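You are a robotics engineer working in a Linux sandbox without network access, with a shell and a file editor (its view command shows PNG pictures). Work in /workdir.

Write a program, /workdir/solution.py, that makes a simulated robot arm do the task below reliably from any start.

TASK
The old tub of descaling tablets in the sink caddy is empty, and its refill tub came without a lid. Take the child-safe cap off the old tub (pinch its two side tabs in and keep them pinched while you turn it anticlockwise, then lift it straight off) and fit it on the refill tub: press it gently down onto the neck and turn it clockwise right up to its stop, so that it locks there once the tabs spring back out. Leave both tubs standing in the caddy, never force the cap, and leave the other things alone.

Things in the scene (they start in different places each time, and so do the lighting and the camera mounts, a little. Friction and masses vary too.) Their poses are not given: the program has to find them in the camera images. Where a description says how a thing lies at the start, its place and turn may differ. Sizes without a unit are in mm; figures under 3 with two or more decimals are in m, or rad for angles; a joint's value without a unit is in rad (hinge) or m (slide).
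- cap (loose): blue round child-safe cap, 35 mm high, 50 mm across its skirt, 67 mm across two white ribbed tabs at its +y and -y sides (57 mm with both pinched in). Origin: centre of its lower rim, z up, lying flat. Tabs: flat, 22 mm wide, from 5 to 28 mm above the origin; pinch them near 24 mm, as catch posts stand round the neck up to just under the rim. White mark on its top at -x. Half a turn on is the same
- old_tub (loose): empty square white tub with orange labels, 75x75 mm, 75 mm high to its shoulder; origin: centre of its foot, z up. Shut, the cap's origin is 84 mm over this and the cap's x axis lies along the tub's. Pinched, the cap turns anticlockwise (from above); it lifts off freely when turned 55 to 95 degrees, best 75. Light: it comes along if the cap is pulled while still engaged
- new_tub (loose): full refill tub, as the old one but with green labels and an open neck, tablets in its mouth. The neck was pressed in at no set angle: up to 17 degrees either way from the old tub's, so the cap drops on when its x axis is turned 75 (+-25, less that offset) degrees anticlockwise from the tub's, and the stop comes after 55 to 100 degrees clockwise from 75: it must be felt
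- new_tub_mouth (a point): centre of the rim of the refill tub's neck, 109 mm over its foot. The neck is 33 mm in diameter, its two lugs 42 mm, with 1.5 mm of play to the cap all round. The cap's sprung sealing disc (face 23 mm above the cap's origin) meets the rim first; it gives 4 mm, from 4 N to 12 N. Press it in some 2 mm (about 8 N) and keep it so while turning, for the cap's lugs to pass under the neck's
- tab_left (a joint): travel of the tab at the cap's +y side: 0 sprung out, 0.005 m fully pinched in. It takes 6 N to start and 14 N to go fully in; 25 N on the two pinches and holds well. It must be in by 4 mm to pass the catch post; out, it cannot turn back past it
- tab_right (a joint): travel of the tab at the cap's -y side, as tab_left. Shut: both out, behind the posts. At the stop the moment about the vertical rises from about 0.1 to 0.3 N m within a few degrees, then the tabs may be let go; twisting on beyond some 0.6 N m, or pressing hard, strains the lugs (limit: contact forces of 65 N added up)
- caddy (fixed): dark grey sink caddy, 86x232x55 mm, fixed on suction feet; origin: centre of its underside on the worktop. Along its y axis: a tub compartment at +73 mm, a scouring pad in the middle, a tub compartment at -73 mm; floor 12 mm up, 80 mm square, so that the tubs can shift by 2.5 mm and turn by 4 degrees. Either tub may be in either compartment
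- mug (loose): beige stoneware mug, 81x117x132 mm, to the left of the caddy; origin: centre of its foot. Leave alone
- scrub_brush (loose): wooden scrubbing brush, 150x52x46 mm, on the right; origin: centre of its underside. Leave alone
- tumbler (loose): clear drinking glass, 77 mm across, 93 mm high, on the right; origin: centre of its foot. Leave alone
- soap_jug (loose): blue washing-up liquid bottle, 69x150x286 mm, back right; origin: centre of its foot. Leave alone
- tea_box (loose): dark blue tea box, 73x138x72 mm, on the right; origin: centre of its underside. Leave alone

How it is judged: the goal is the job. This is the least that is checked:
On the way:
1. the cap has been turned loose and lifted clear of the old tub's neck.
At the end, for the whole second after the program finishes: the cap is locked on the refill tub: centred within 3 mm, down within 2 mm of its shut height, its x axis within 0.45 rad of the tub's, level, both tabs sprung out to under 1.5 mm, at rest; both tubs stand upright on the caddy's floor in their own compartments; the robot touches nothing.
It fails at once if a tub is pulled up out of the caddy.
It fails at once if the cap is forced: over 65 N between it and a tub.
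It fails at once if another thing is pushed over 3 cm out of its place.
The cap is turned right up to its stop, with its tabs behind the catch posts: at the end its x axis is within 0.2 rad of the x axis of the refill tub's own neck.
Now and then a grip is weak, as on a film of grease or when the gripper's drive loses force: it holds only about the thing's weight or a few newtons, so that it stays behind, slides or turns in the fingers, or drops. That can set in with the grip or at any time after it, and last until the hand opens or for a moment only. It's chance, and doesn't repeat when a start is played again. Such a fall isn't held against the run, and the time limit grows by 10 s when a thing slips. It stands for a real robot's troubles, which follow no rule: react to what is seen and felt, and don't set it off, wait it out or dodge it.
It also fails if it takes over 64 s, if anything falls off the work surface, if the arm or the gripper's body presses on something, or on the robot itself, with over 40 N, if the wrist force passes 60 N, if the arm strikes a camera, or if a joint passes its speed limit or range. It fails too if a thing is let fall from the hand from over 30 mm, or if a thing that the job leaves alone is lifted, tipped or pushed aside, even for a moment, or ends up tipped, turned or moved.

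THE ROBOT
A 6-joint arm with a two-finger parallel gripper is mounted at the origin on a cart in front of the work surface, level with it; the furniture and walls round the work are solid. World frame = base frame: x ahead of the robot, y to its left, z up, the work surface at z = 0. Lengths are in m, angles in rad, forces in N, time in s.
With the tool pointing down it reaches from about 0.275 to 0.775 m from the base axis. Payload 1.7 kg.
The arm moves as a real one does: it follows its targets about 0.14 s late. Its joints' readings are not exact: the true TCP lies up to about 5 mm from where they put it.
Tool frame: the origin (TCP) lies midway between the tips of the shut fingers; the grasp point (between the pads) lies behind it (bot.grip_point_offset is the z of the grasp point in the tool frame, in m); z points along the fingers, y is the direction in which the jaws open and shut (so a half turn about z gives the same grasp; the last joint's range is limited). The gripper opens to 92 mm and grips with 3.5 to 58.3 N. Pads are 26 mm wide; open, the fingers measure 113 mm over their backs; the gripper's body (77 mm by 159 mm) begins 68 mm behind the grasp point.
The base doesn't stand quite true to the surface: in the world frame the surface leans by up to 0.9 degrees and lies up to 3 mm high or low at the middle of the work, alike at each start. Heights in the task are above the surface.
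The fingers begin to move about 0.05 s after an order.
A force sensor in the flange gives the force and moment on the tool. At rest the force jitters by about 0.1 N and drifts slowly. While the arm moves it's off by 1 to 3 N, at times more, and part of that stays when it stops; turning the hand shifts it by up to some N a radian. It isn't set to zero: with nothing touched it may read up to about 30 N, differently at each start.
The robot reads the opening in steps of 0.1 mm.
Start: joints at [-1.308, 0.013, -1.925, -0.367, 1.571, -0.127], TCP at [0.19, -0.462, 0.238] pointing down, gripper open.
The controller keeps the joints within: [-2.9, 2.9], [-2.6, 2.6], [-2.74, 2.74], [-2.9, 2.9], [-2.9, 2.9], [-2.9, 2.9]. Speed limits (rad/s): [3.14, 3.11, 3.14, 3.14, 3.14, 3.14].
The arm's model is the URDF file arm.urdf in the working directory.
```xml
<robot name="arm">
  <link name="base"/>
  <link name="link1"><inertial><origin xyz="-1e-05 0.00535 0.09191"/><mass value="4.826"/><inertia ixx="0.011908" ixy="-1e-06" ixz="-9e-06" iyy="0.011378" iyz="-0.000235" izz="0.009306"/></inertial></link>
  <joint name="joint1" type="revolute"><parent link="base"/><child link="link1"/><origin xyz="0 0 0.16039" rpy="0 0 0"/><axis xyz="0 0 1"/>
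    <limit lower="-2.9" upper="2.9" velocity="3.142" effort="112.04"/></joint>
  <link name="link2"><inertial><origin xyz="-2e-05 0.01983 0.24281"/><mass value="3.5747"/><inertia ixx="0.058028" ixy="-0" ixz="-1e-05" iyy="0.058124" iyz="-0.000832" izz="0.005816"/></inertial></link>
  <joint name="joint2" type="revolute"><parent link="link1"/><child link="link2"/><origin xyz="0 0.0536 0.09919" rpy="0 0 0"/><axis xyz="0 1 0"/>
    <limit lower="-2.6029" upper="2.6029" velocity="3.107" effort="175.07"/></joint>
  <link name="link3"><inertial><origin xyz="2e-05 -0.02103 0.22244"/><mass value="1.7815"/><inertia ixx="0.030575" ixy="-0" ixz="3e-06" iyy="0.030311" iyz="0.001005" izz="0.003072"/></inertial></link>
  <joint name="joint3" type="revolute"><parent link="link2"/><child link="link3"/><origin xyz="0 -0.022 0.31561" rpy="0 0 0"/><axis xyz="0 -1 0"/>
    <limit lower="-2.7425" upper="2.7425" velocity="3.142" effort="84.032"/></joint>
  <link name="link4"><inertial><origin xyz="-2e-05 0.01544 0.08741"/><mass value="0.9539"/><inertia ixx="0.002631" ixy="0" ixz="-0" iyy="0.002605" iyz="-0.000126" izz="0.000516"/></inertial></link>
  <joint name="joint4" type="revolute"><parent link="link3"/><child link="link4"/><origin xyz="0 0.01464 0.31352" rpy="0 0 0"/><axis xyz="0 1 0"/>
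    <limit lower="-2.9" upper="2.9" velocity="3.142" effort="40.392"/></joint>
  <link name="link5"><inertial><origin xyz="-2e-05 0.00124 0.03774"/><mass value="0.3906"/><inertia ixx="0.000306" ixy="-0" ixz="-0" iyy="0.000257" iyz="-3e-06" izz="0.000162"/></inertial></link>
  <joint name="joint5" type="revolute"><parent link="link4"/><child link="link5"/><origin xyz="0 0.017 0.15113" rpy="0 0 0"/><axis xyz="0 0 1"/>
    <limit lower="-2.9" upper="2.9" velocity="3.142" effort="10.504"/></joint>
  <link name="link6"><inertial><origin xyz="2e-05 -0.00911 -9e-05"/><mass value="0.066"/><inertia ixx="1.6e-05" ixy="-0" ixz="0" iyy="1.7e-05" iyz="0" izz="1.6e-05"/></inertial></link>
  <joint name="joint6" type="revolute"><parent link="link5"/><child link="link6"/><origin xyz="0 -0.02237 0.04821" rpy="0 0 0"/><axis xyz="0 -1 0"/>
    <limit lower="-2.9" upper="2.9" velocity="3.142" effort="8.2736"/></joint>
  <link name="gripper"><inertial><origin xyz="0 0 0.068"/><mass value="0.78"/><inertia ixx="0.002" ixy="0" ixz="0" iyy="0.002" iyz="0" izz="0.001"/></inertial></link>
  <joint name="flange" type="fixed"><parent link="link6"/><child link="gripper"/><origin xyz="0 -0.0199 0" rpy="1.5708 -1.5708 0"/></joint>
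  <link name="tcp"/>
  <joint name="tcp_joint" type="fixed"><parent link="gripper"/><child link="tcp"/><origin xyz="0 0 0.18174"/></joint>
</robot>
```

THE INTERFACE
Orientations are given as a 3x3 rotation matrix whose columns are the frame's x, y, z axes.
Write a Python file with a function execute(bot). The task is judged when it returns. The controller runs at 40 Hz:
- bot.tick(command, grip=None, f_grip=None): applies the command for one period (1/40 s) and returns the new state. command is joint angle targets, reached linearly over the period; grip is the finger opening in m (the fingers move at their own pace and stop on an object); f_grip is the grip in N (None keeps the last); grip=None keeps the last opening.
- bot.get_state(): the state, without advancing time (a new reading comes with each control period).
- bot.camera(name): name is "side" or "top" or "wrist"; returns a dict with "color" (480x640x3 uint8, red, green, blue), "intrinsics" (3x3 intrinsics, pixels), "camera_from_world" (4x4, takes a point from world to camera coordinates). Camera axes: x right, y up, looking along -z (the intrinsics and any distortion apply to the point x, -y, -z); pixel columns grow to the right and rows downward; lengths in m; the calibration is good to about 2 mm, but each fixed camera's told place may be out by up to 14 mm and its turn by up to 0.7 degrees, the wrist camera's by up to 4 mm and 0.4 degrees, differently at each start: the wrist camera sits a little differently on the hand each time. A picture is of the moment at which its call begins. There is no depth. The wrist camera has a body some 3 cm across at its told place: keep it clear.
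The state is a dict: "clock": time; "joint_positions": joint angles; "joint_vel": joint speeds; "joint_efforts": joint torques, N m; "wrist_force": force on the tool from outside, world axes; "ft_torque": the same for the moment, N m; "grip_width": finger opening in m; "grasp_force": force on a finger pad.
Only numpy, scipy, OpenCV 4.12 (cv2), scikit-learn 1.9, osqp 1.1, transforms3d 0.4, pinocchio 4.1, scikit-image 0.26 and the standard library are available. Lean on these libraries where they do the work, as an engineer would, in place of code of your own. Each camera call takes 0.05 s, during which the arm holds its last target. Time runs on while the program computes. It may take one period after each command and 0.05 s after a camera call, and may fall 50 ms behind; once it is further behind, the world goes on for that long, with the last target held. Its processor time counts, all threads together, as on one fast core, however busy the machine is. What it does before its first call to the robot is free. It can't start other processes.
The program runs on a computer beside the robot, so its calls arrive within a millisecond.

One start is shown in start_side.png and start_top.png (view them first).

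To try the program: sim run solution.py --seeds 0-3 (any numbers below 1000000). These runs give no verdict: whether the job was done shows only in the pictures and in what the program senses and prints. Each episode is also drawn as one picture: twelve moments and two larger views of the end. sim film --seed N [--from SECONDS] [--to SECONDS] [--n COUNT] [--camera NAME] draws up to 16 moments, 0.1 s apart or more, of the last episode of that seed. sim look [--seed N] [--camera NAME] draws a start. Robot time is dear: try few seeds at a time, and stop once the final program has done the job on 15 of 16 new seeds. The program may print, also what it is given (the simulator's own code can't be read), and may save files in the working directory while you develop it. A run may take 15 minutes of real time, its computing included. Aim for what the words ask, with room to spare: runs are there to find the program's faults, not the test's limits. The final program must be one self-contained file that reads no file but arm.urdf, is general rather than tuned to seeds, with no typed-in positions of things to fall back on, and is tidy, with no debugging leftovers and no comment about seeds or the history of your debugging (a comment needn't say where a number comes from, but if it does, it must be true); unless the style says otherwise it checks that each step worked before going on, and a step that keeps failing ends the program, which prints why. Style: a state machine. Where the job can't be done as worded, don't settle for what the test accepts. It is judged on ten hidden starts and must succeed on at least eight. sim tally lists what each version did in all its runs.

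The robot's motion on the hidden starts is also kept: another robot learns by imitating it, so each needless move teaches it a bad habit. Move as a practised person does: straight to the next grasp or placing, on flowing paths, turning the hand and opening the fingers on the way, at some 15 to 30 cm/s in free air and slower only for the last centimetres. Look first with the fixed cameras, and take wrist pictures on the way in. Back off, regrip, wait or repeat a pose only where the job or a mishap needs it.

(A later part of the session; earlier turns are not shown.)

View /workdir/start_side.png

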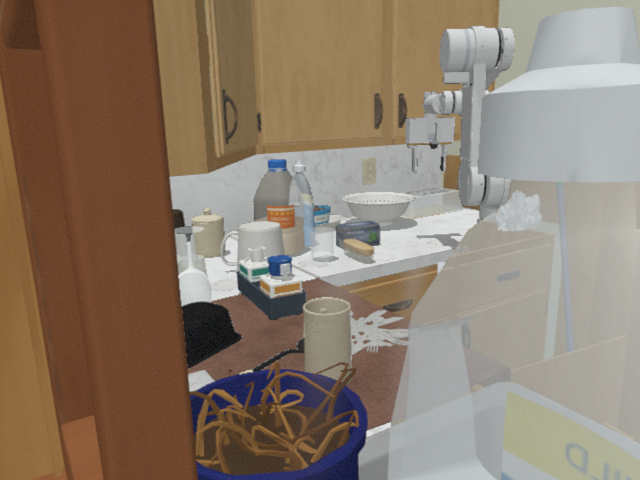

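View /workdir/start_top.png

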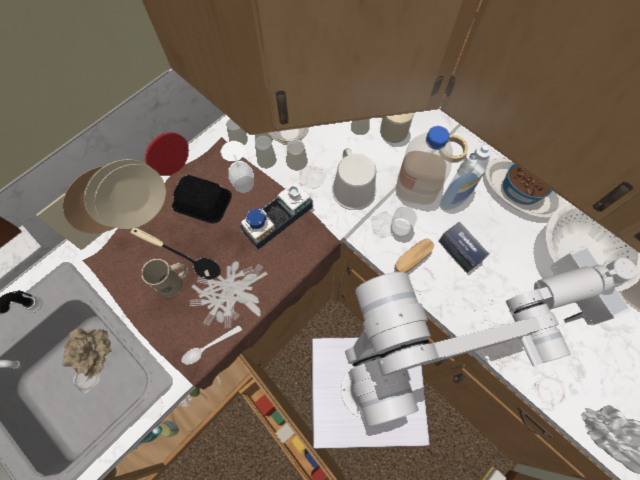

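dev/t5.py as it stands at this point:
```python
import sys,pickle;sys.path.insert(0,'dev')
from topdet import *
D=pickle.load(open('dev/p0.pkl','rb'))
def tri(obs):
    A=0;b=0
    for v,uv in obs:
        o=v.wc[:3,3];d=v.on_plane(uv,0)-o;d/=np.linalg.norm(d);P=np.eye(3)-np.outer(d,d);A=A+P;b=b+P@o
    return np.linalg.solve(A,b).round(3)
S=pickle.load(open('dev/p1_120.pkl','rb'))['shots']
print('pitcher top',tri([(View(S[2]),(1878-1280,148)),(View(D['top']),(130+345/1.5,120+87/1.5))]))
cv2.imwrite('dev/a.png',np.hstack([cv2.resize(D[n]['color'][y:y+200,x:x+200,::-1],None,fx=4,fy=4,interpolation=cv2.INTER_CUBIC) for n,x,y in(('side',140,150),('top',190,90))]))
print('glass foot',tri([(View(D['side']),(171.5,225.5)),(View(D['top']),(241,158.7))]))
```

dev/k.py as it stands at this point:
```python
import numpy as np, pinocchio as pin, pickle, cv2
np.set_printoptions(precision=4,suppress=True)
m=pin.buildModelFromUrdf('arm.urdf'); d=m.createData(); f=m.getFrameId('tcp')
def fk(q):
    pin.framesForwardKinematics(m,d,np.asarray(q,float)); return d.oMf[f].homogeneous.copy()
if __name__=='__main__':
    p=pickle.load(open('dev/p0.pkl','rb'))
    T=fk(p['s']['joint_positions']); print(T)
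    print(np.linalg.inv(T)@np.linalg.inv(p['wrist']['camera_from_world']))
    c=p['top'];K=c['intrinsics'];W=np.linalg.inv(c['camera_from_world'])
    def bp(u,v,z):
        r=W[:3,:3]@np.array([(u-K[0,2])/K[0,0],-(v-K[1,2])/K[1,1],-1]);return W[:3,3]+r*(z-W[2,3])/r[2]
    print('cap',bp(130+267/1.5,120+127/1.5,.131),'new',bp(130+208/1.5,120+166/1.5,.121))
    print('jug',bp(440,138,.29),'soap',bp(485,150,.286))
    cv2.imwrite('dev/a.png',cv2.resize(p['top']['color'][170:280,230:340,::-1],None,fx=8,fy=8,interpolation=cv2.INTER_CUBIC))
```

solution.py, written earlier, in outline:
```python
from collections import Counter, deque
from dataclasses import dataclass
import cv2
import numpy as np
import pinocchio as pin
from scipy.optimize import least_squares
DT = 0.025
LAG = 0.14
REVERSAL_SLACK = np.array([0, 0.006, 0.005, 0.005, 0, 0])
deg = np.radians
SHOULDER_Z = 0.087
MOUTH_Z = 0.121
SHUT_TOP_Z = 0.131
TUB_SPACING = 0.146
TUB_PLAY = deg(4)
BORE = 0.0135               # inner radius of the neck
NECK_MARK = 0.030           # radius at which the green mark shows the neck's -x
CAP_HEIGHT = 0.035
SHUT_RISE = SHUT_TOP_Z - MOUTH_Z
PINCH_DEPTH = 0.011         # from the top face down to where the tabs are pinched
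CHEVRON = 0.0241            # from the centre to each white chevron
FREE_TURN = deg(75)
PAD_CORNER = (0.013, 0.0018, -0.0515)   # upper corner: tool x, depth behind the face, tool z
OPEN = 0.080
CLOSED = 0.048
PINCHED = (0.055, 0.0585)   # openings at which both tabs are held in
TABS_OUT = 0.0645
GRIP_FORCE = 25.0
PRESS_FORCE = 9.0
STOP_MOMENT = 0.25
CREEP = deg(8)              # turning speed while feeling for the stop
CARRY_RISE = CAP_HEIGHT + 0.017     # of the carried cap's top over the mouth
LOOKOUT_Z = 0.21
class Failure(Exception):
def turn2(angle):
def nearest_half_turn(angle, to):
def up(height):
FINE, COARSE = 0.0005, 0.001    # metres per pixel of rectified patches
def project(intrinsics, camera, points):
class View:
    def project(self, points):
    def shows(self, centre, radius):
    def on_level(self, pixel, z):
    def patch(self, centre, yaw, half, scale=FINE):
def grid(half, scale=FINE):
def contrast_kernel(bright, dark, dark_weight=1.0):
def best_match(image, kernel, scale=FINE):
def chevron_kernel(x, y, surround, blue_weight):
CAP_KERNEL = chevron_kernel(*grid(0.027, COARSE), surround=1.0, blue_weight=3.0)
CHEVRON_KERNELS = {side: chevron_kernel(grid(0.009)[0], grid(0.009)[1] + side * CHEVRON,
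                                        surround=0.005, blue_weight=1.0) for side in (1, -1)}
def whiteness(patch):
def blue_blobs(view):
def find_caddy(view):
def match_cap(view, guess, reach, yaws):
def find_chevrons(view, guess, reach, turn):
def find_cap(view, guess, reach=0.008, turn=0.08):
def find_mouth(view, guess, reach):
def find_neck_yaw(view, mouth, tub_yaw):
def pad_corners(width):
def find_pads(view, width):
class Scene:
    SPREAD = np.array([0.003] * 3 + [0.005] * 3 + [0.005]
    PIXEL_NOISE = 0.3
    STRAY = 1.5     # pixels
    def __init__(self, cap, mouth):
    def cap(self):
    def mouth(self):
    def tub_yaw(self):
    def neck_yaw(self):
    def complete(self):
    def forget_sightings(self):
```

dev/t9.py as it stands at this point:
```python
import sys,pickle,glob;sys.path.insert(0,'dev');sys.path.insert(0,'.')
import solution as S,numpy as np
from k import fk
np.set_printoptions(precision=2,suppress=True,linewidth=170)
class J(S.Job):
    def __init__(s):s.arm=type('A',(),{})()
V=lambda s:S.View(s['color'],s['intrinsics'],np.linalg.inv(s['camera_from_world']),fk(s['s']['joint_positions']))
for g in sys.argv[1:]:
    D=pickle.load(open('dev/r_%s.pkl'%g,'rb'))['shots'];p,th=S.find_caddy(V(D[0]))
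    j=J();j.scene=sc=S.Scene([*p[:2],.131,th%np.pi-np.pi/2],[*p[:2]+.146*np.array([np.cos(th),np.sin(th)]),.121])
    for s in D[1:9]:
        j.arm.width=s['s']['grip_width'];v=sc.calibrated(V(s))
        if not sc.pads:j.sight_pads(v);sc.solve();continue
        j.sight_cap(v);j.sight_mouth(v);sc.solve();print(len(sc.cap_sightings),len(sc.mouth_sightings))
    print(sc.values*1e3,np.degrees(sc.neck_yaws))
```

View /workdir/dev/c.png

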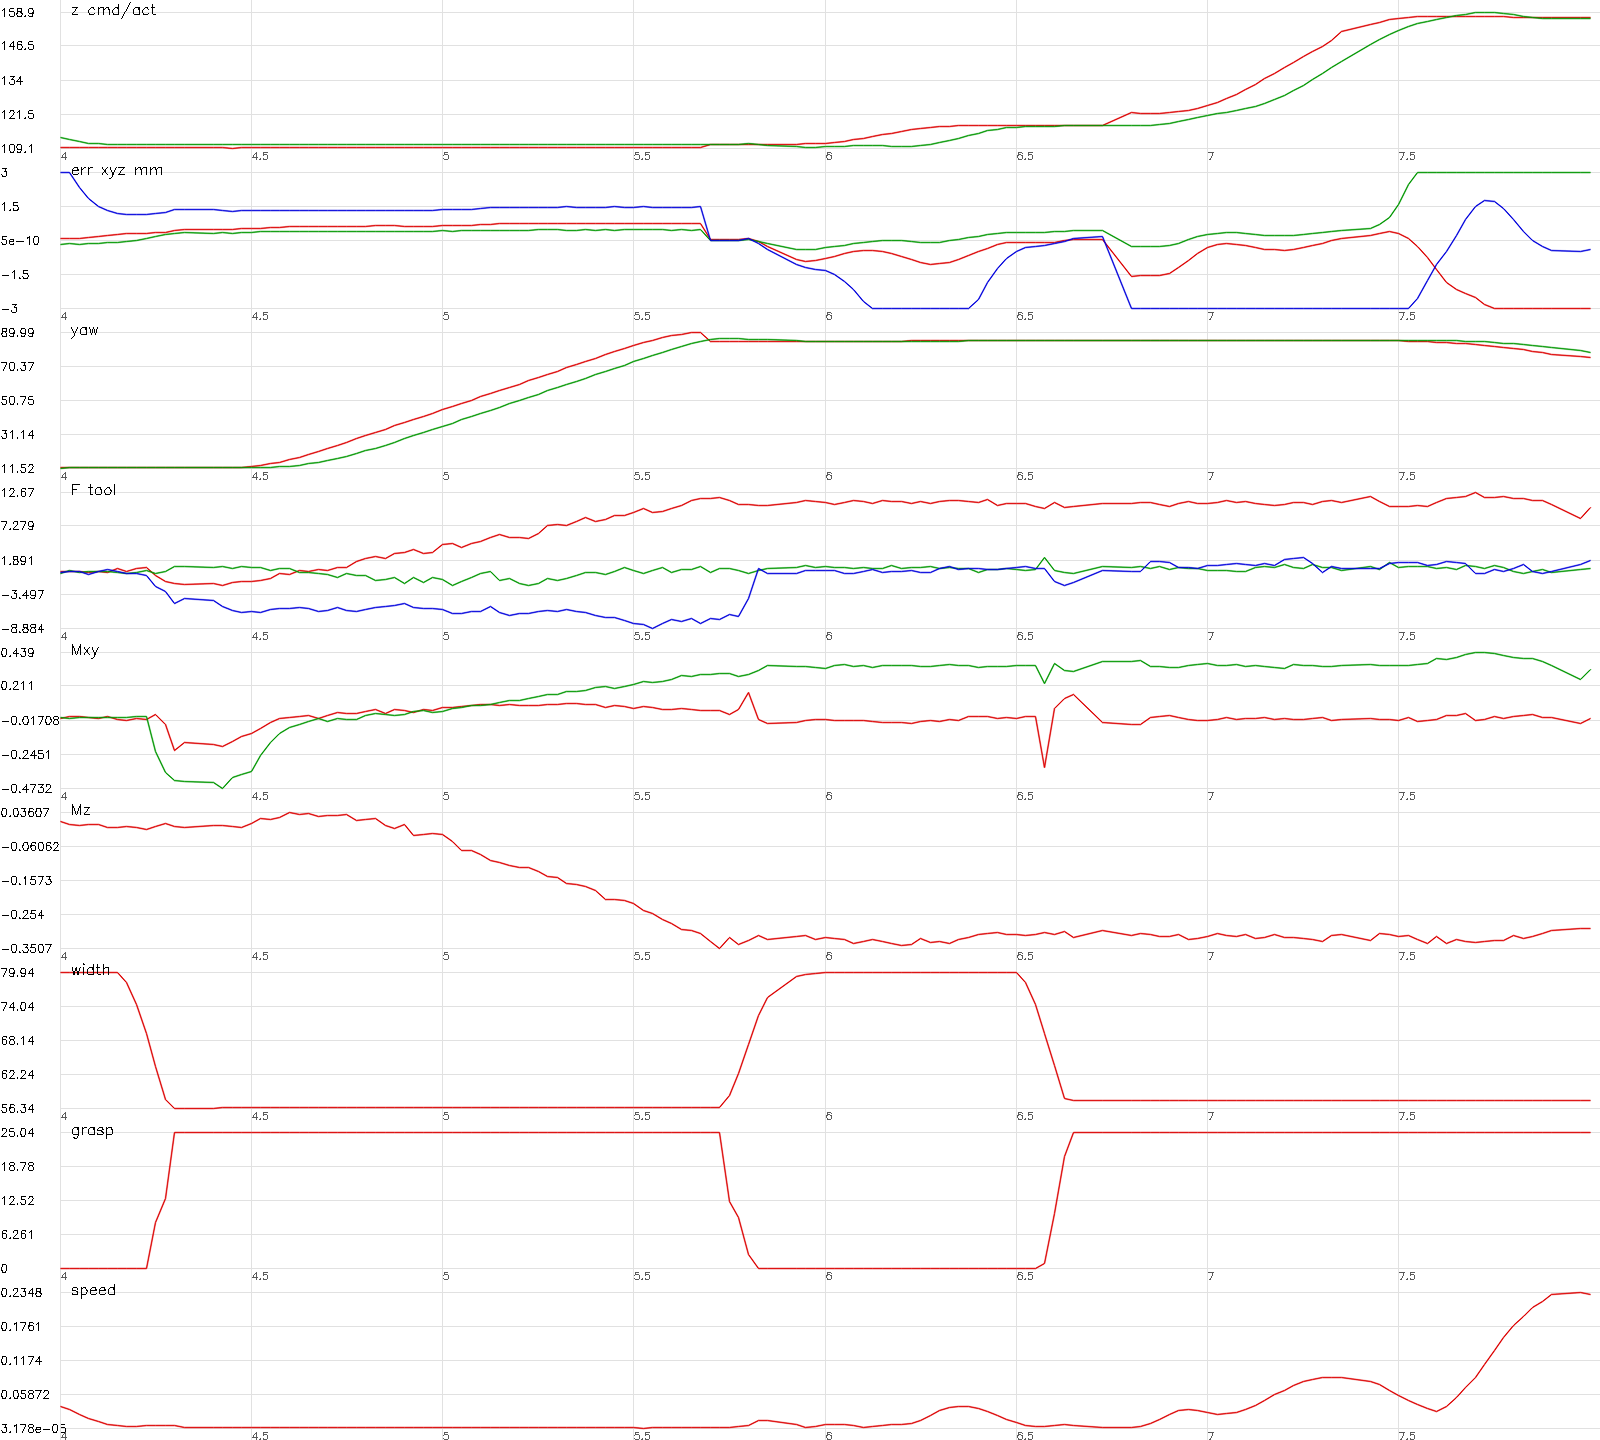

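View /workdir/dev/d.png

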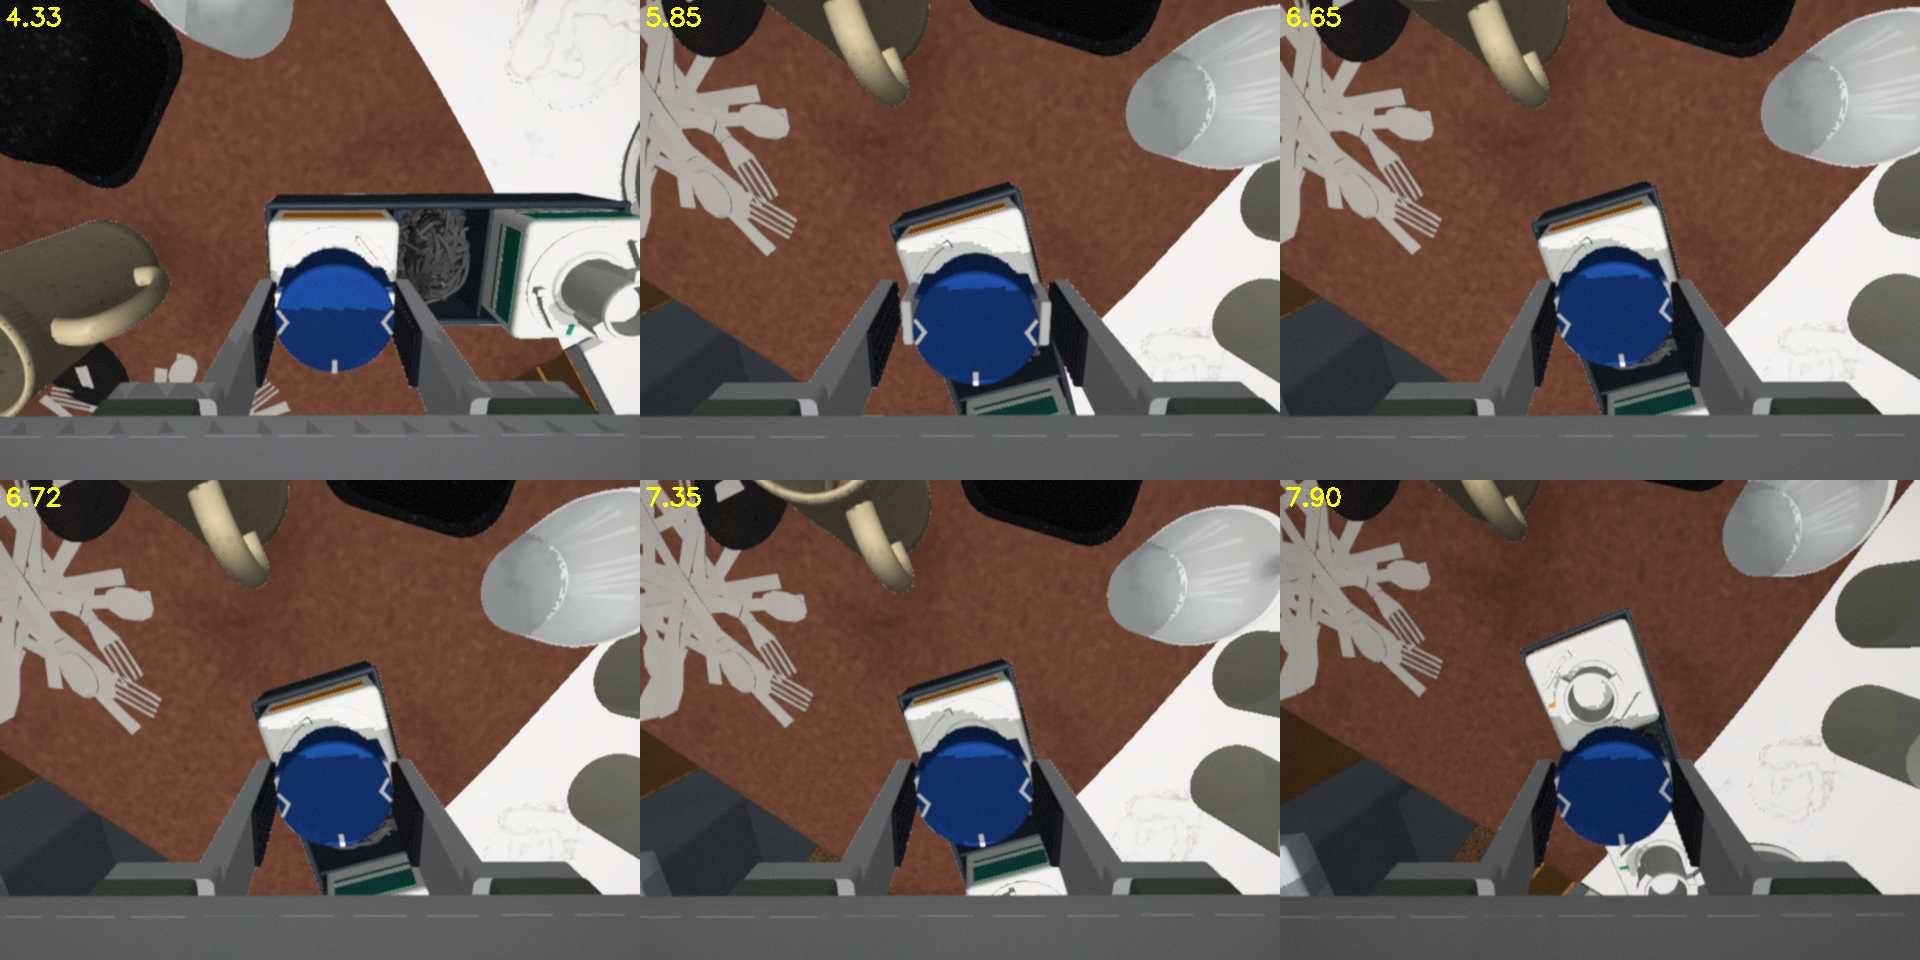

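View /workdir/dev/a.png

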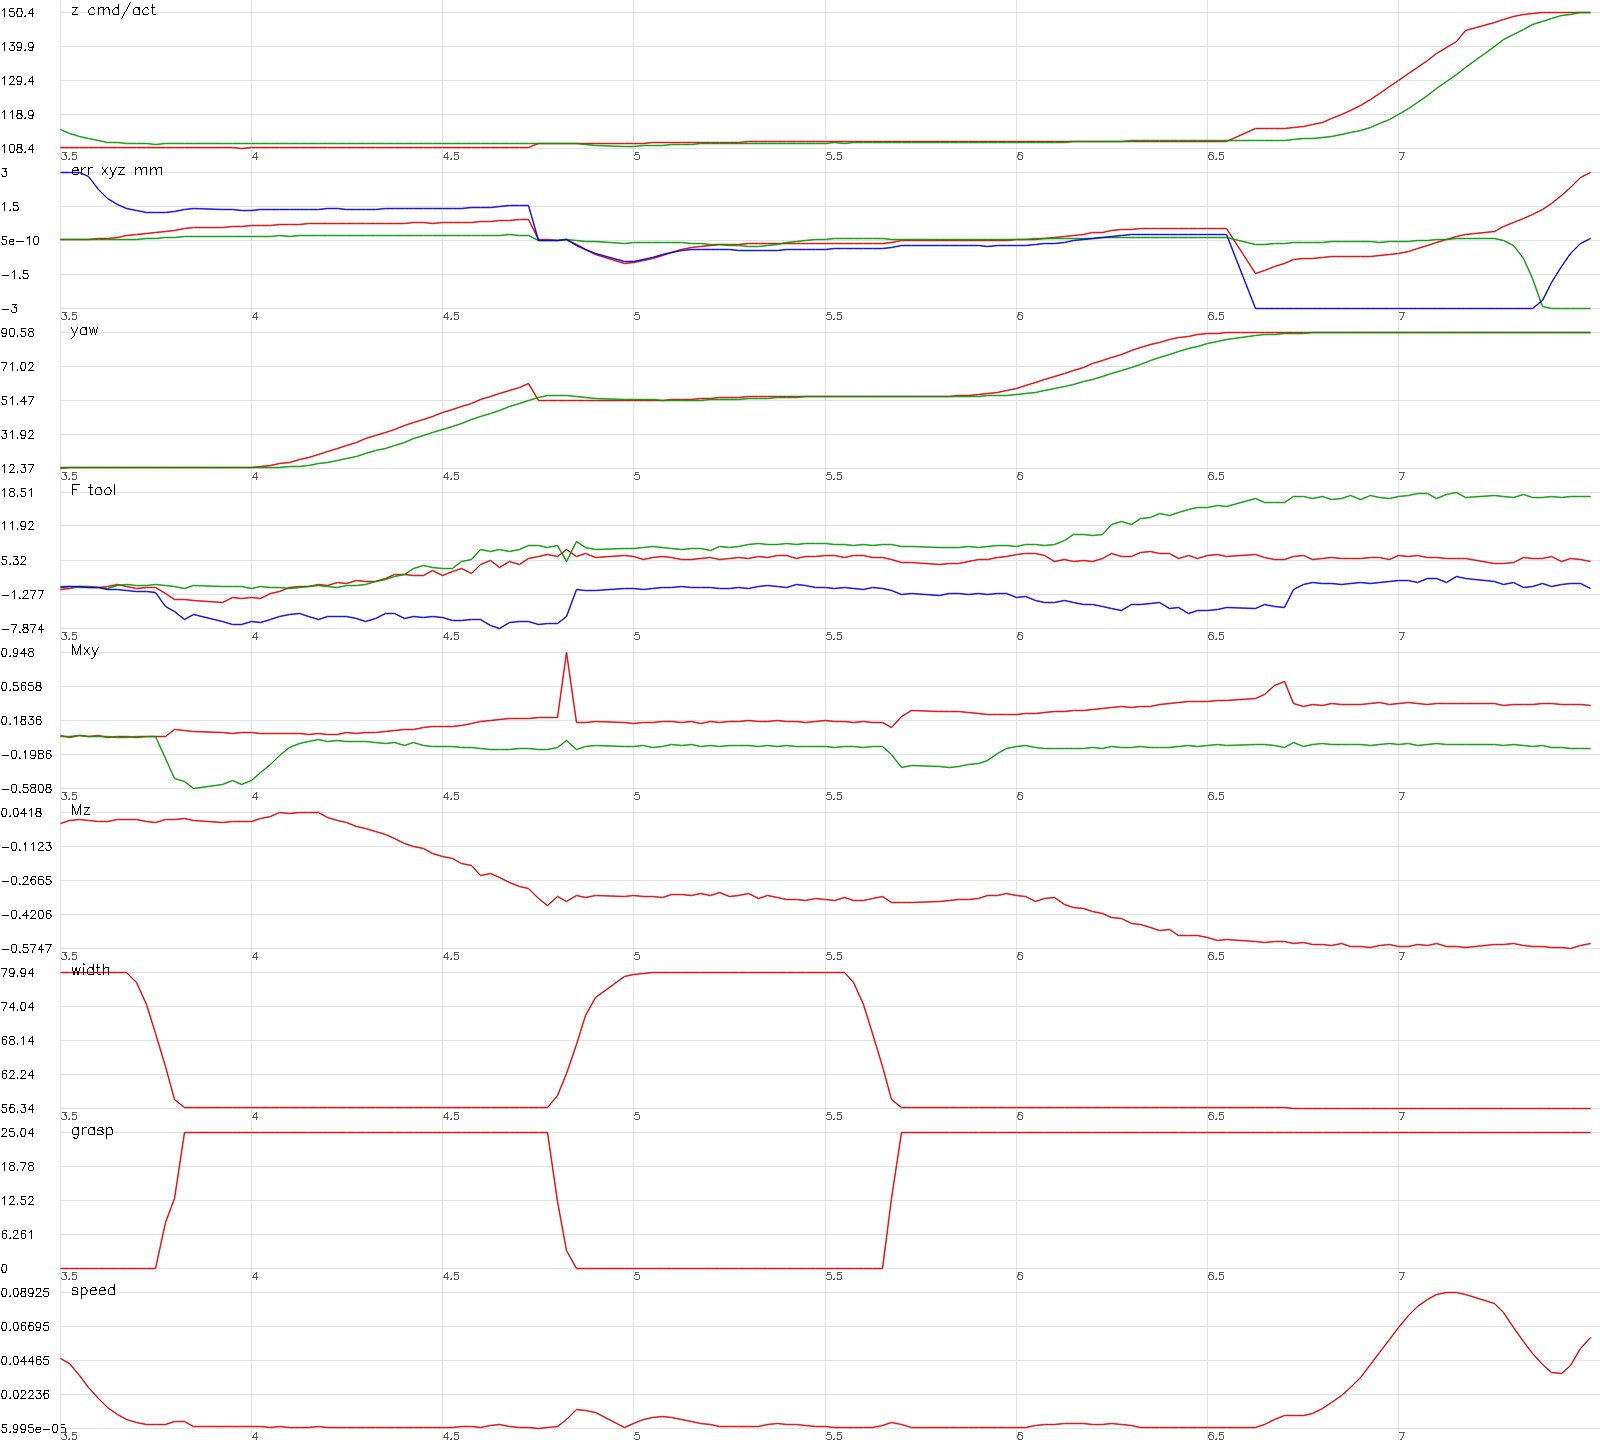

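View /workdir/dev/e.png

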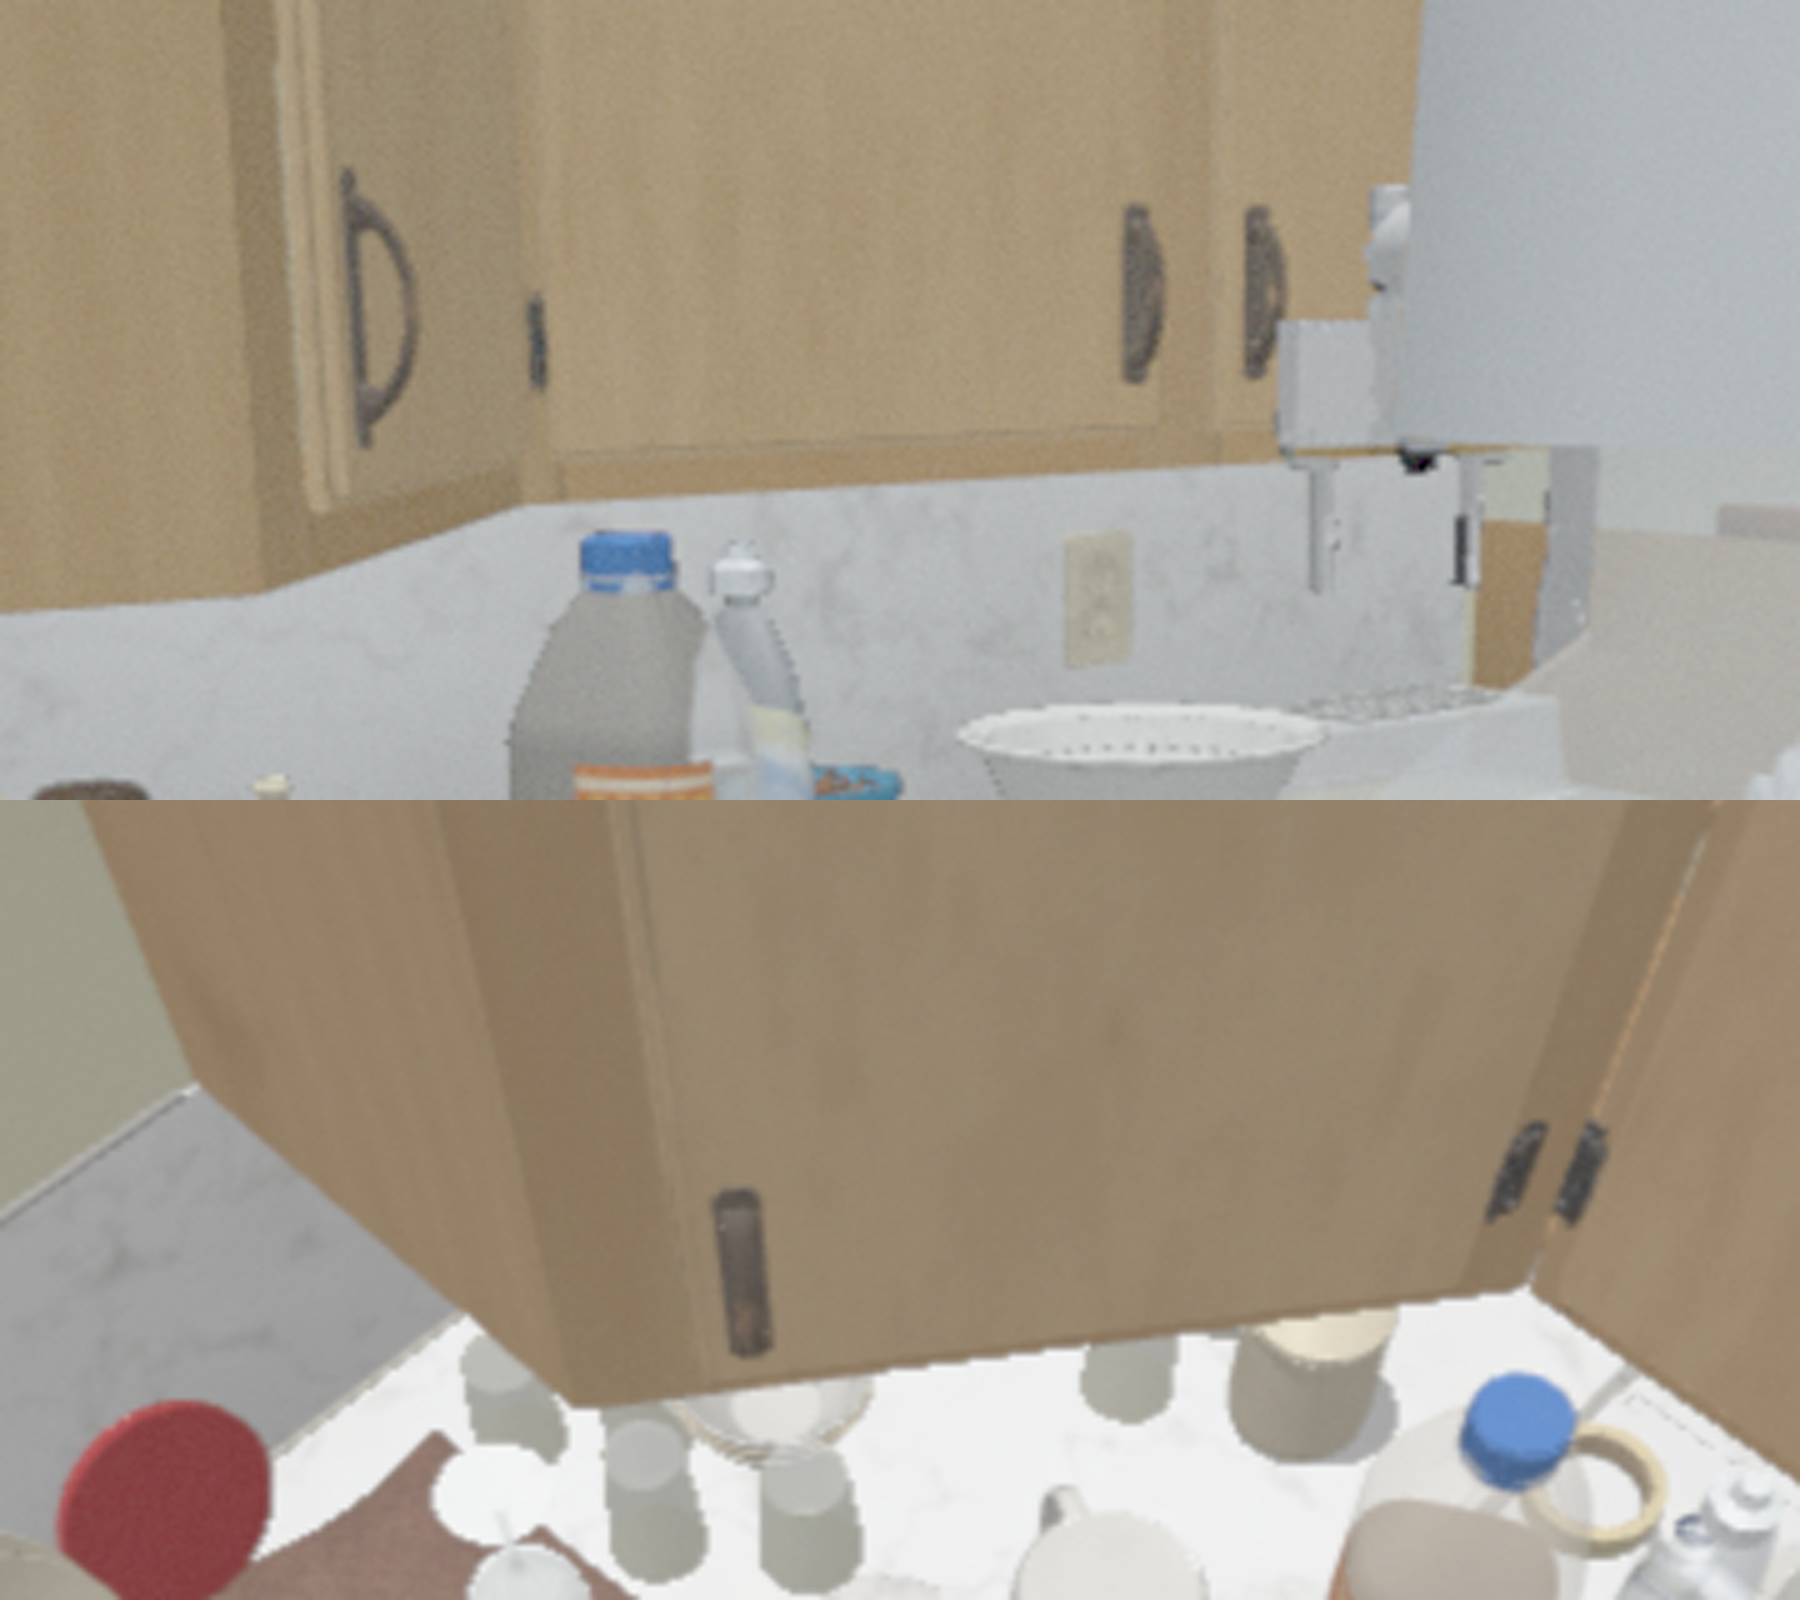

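```bash
cd /workdir; cat >> dev/t5.py <<'E'
sd=lambda x,y:(View(D['side']),(140+x/5-.4,50+y/5-.4));tp=lambda x,y:(View(D['top']),(140+x/5-.4,20+(y-800)/5-.4))
print('corner L',tri([sd(262,593),tp(572,1408)]),'corner R',tri([sd(523,505),tp(1530,1288)]),'handle foot',tri([sd(364,446),tp(750,1355)]),'handle top',tri([sd(347,170),tp(735,1200)]))
E
python dev/t5.py
cat > dev/t10.py <<'E'
import sys,pickle,glob;sys.path.insert(0,'dev');sys.path.insert(0,'.')
from k import *
ims=[]
for g in '493d 75b8 2f27 4147 f9ec 677f'.split():
    L=[l[2] for l in pickle.load(open('dev/r_%s.pkl'%g,'rb'))['log']];T=np.array([fk(s['joint_positions']) for s in L])
    yaw=np.degrees(np.arctan2(T[:,1,0],T[:,0,0]));q6=np.degrees([s['joint_positions'][5] for s in L]);M=np.array([s['ft_torque'][2] for s in L]);F=np.array([s['wrist_force'][2] for s in L])
    r=[]
    for X,Y,sc in((yaw,M,.8),(-q6+10,M,.8),(yaw,F,14)):
        im=np.full((280,600,3),255,np.uint8);Y=Y-Y[130]
        for k in np.arange(-4,5):cv2.line(im,(0,140+k*35),(600,140+k*35),(230,)*3)
        for i in range(len(L)):cv2.circle(im,(int((X[i]+75)*2.7),int(140-Y[i]/sc*140)),1,tuple(map(int,cv2.applyColorMap(np.uint8([[255*i/len(L)]]),cv2.COLORMAP_JET)[0,0])),-1)
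        r.append(im)
    ims.append(np.hstack(r))
cv2.imwrite('dev/a.png',np.vstack(ims))
import solution as S
V=lambda s:S.View(s['color'],s['intrinsics'],np.linalg.inv(s['camera_from_world']),fk(s['s']['joint_positions']))
R=[]
for g,m in(('8c88',[.568,.157,.121]),('f9ec',[.516,.239,.121])):
  r=[]
  for s in pickle.load(open('dev/r_%s.pkl'%g,'rb'))['shots'][3:8]:
    v=V(s);m=np.array(m);p=S.find_mouth(v,m,.02);im=v.patch(m,0,.035,.0002)[...,::-1].astype(np.uint8).copy()
    if p is not None:cv2.circle(im,tuple(np.int32((p-m)[:2]/.0002+175)),67,(0,0,255),1)
    r.append(im)
  R.append(np.hstack(r))
cv2.imwrite('dev/b.png',np.vstack(R))
E
python dev/t10.py;python dev/t9.py 8c88 f9ec
```

View /workdir/dev/a.png

View /workdir/dev/b.png

```text
pitcher top [0.646 0.012 0.142]
glass foot [0.688 0.373 0.19 ]
corner L [0.661 0.314 0.307] corner R [ 0.74  -0.23   0.301] handle foot [0.653 0.212 0.364] handle top [0.651 0.21  0.486]
DBG err 0.00 DBGS 0.62 0.65 0.67 DBG err 0.01 1 0
DBGS 0.67 0.68 0.67 DBG err 0.38 2 0
DBGS 0.67 0.69 0.67 DBG err 0.46 3 0
DBGS 0.70 0.73 0.73 DBG err 0.47 4 1
DBGS 0.67 0.73 0.73 DBG err 0.79 5 2
DBGS 0.71 0.75 0.73 DBG err 0.81 6 3
DBGS 0.69 0.74 0.74 DBG err 1.09 7 3
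[  1.02  -2.45   1.15  -5.45  -2.11   2.     6.52 453.03 245.85 130.63 935.69 568.94 154.39 119.4 ] [60.44 59.68]
DBG err 0.00 DBGS 0.68 0.68 0.70 DBG err 0.02 1 0
DBGS 0.67 0.66 0.68 DBG err 0.22 2 1
DBGS 0.70 0.73 0.67 DBG err 0.24 3 2
DBGS 0.78 0.82 0.82 DBG err 0.42 4 3
DBGS 0.77 0.84 0.84 DBG err 0.52 5 3
DBGS 0.07 DBG err 0.52 5 3
DBGS 0.17 DBG err 0.52 5 3
[  1.79   1.57   0.83  -4.15   5.81   0.12  -3.59 403.13 330.59 130.43 899.43 516.64 239.39 121.32] [53.68 54.76 56.07]
```

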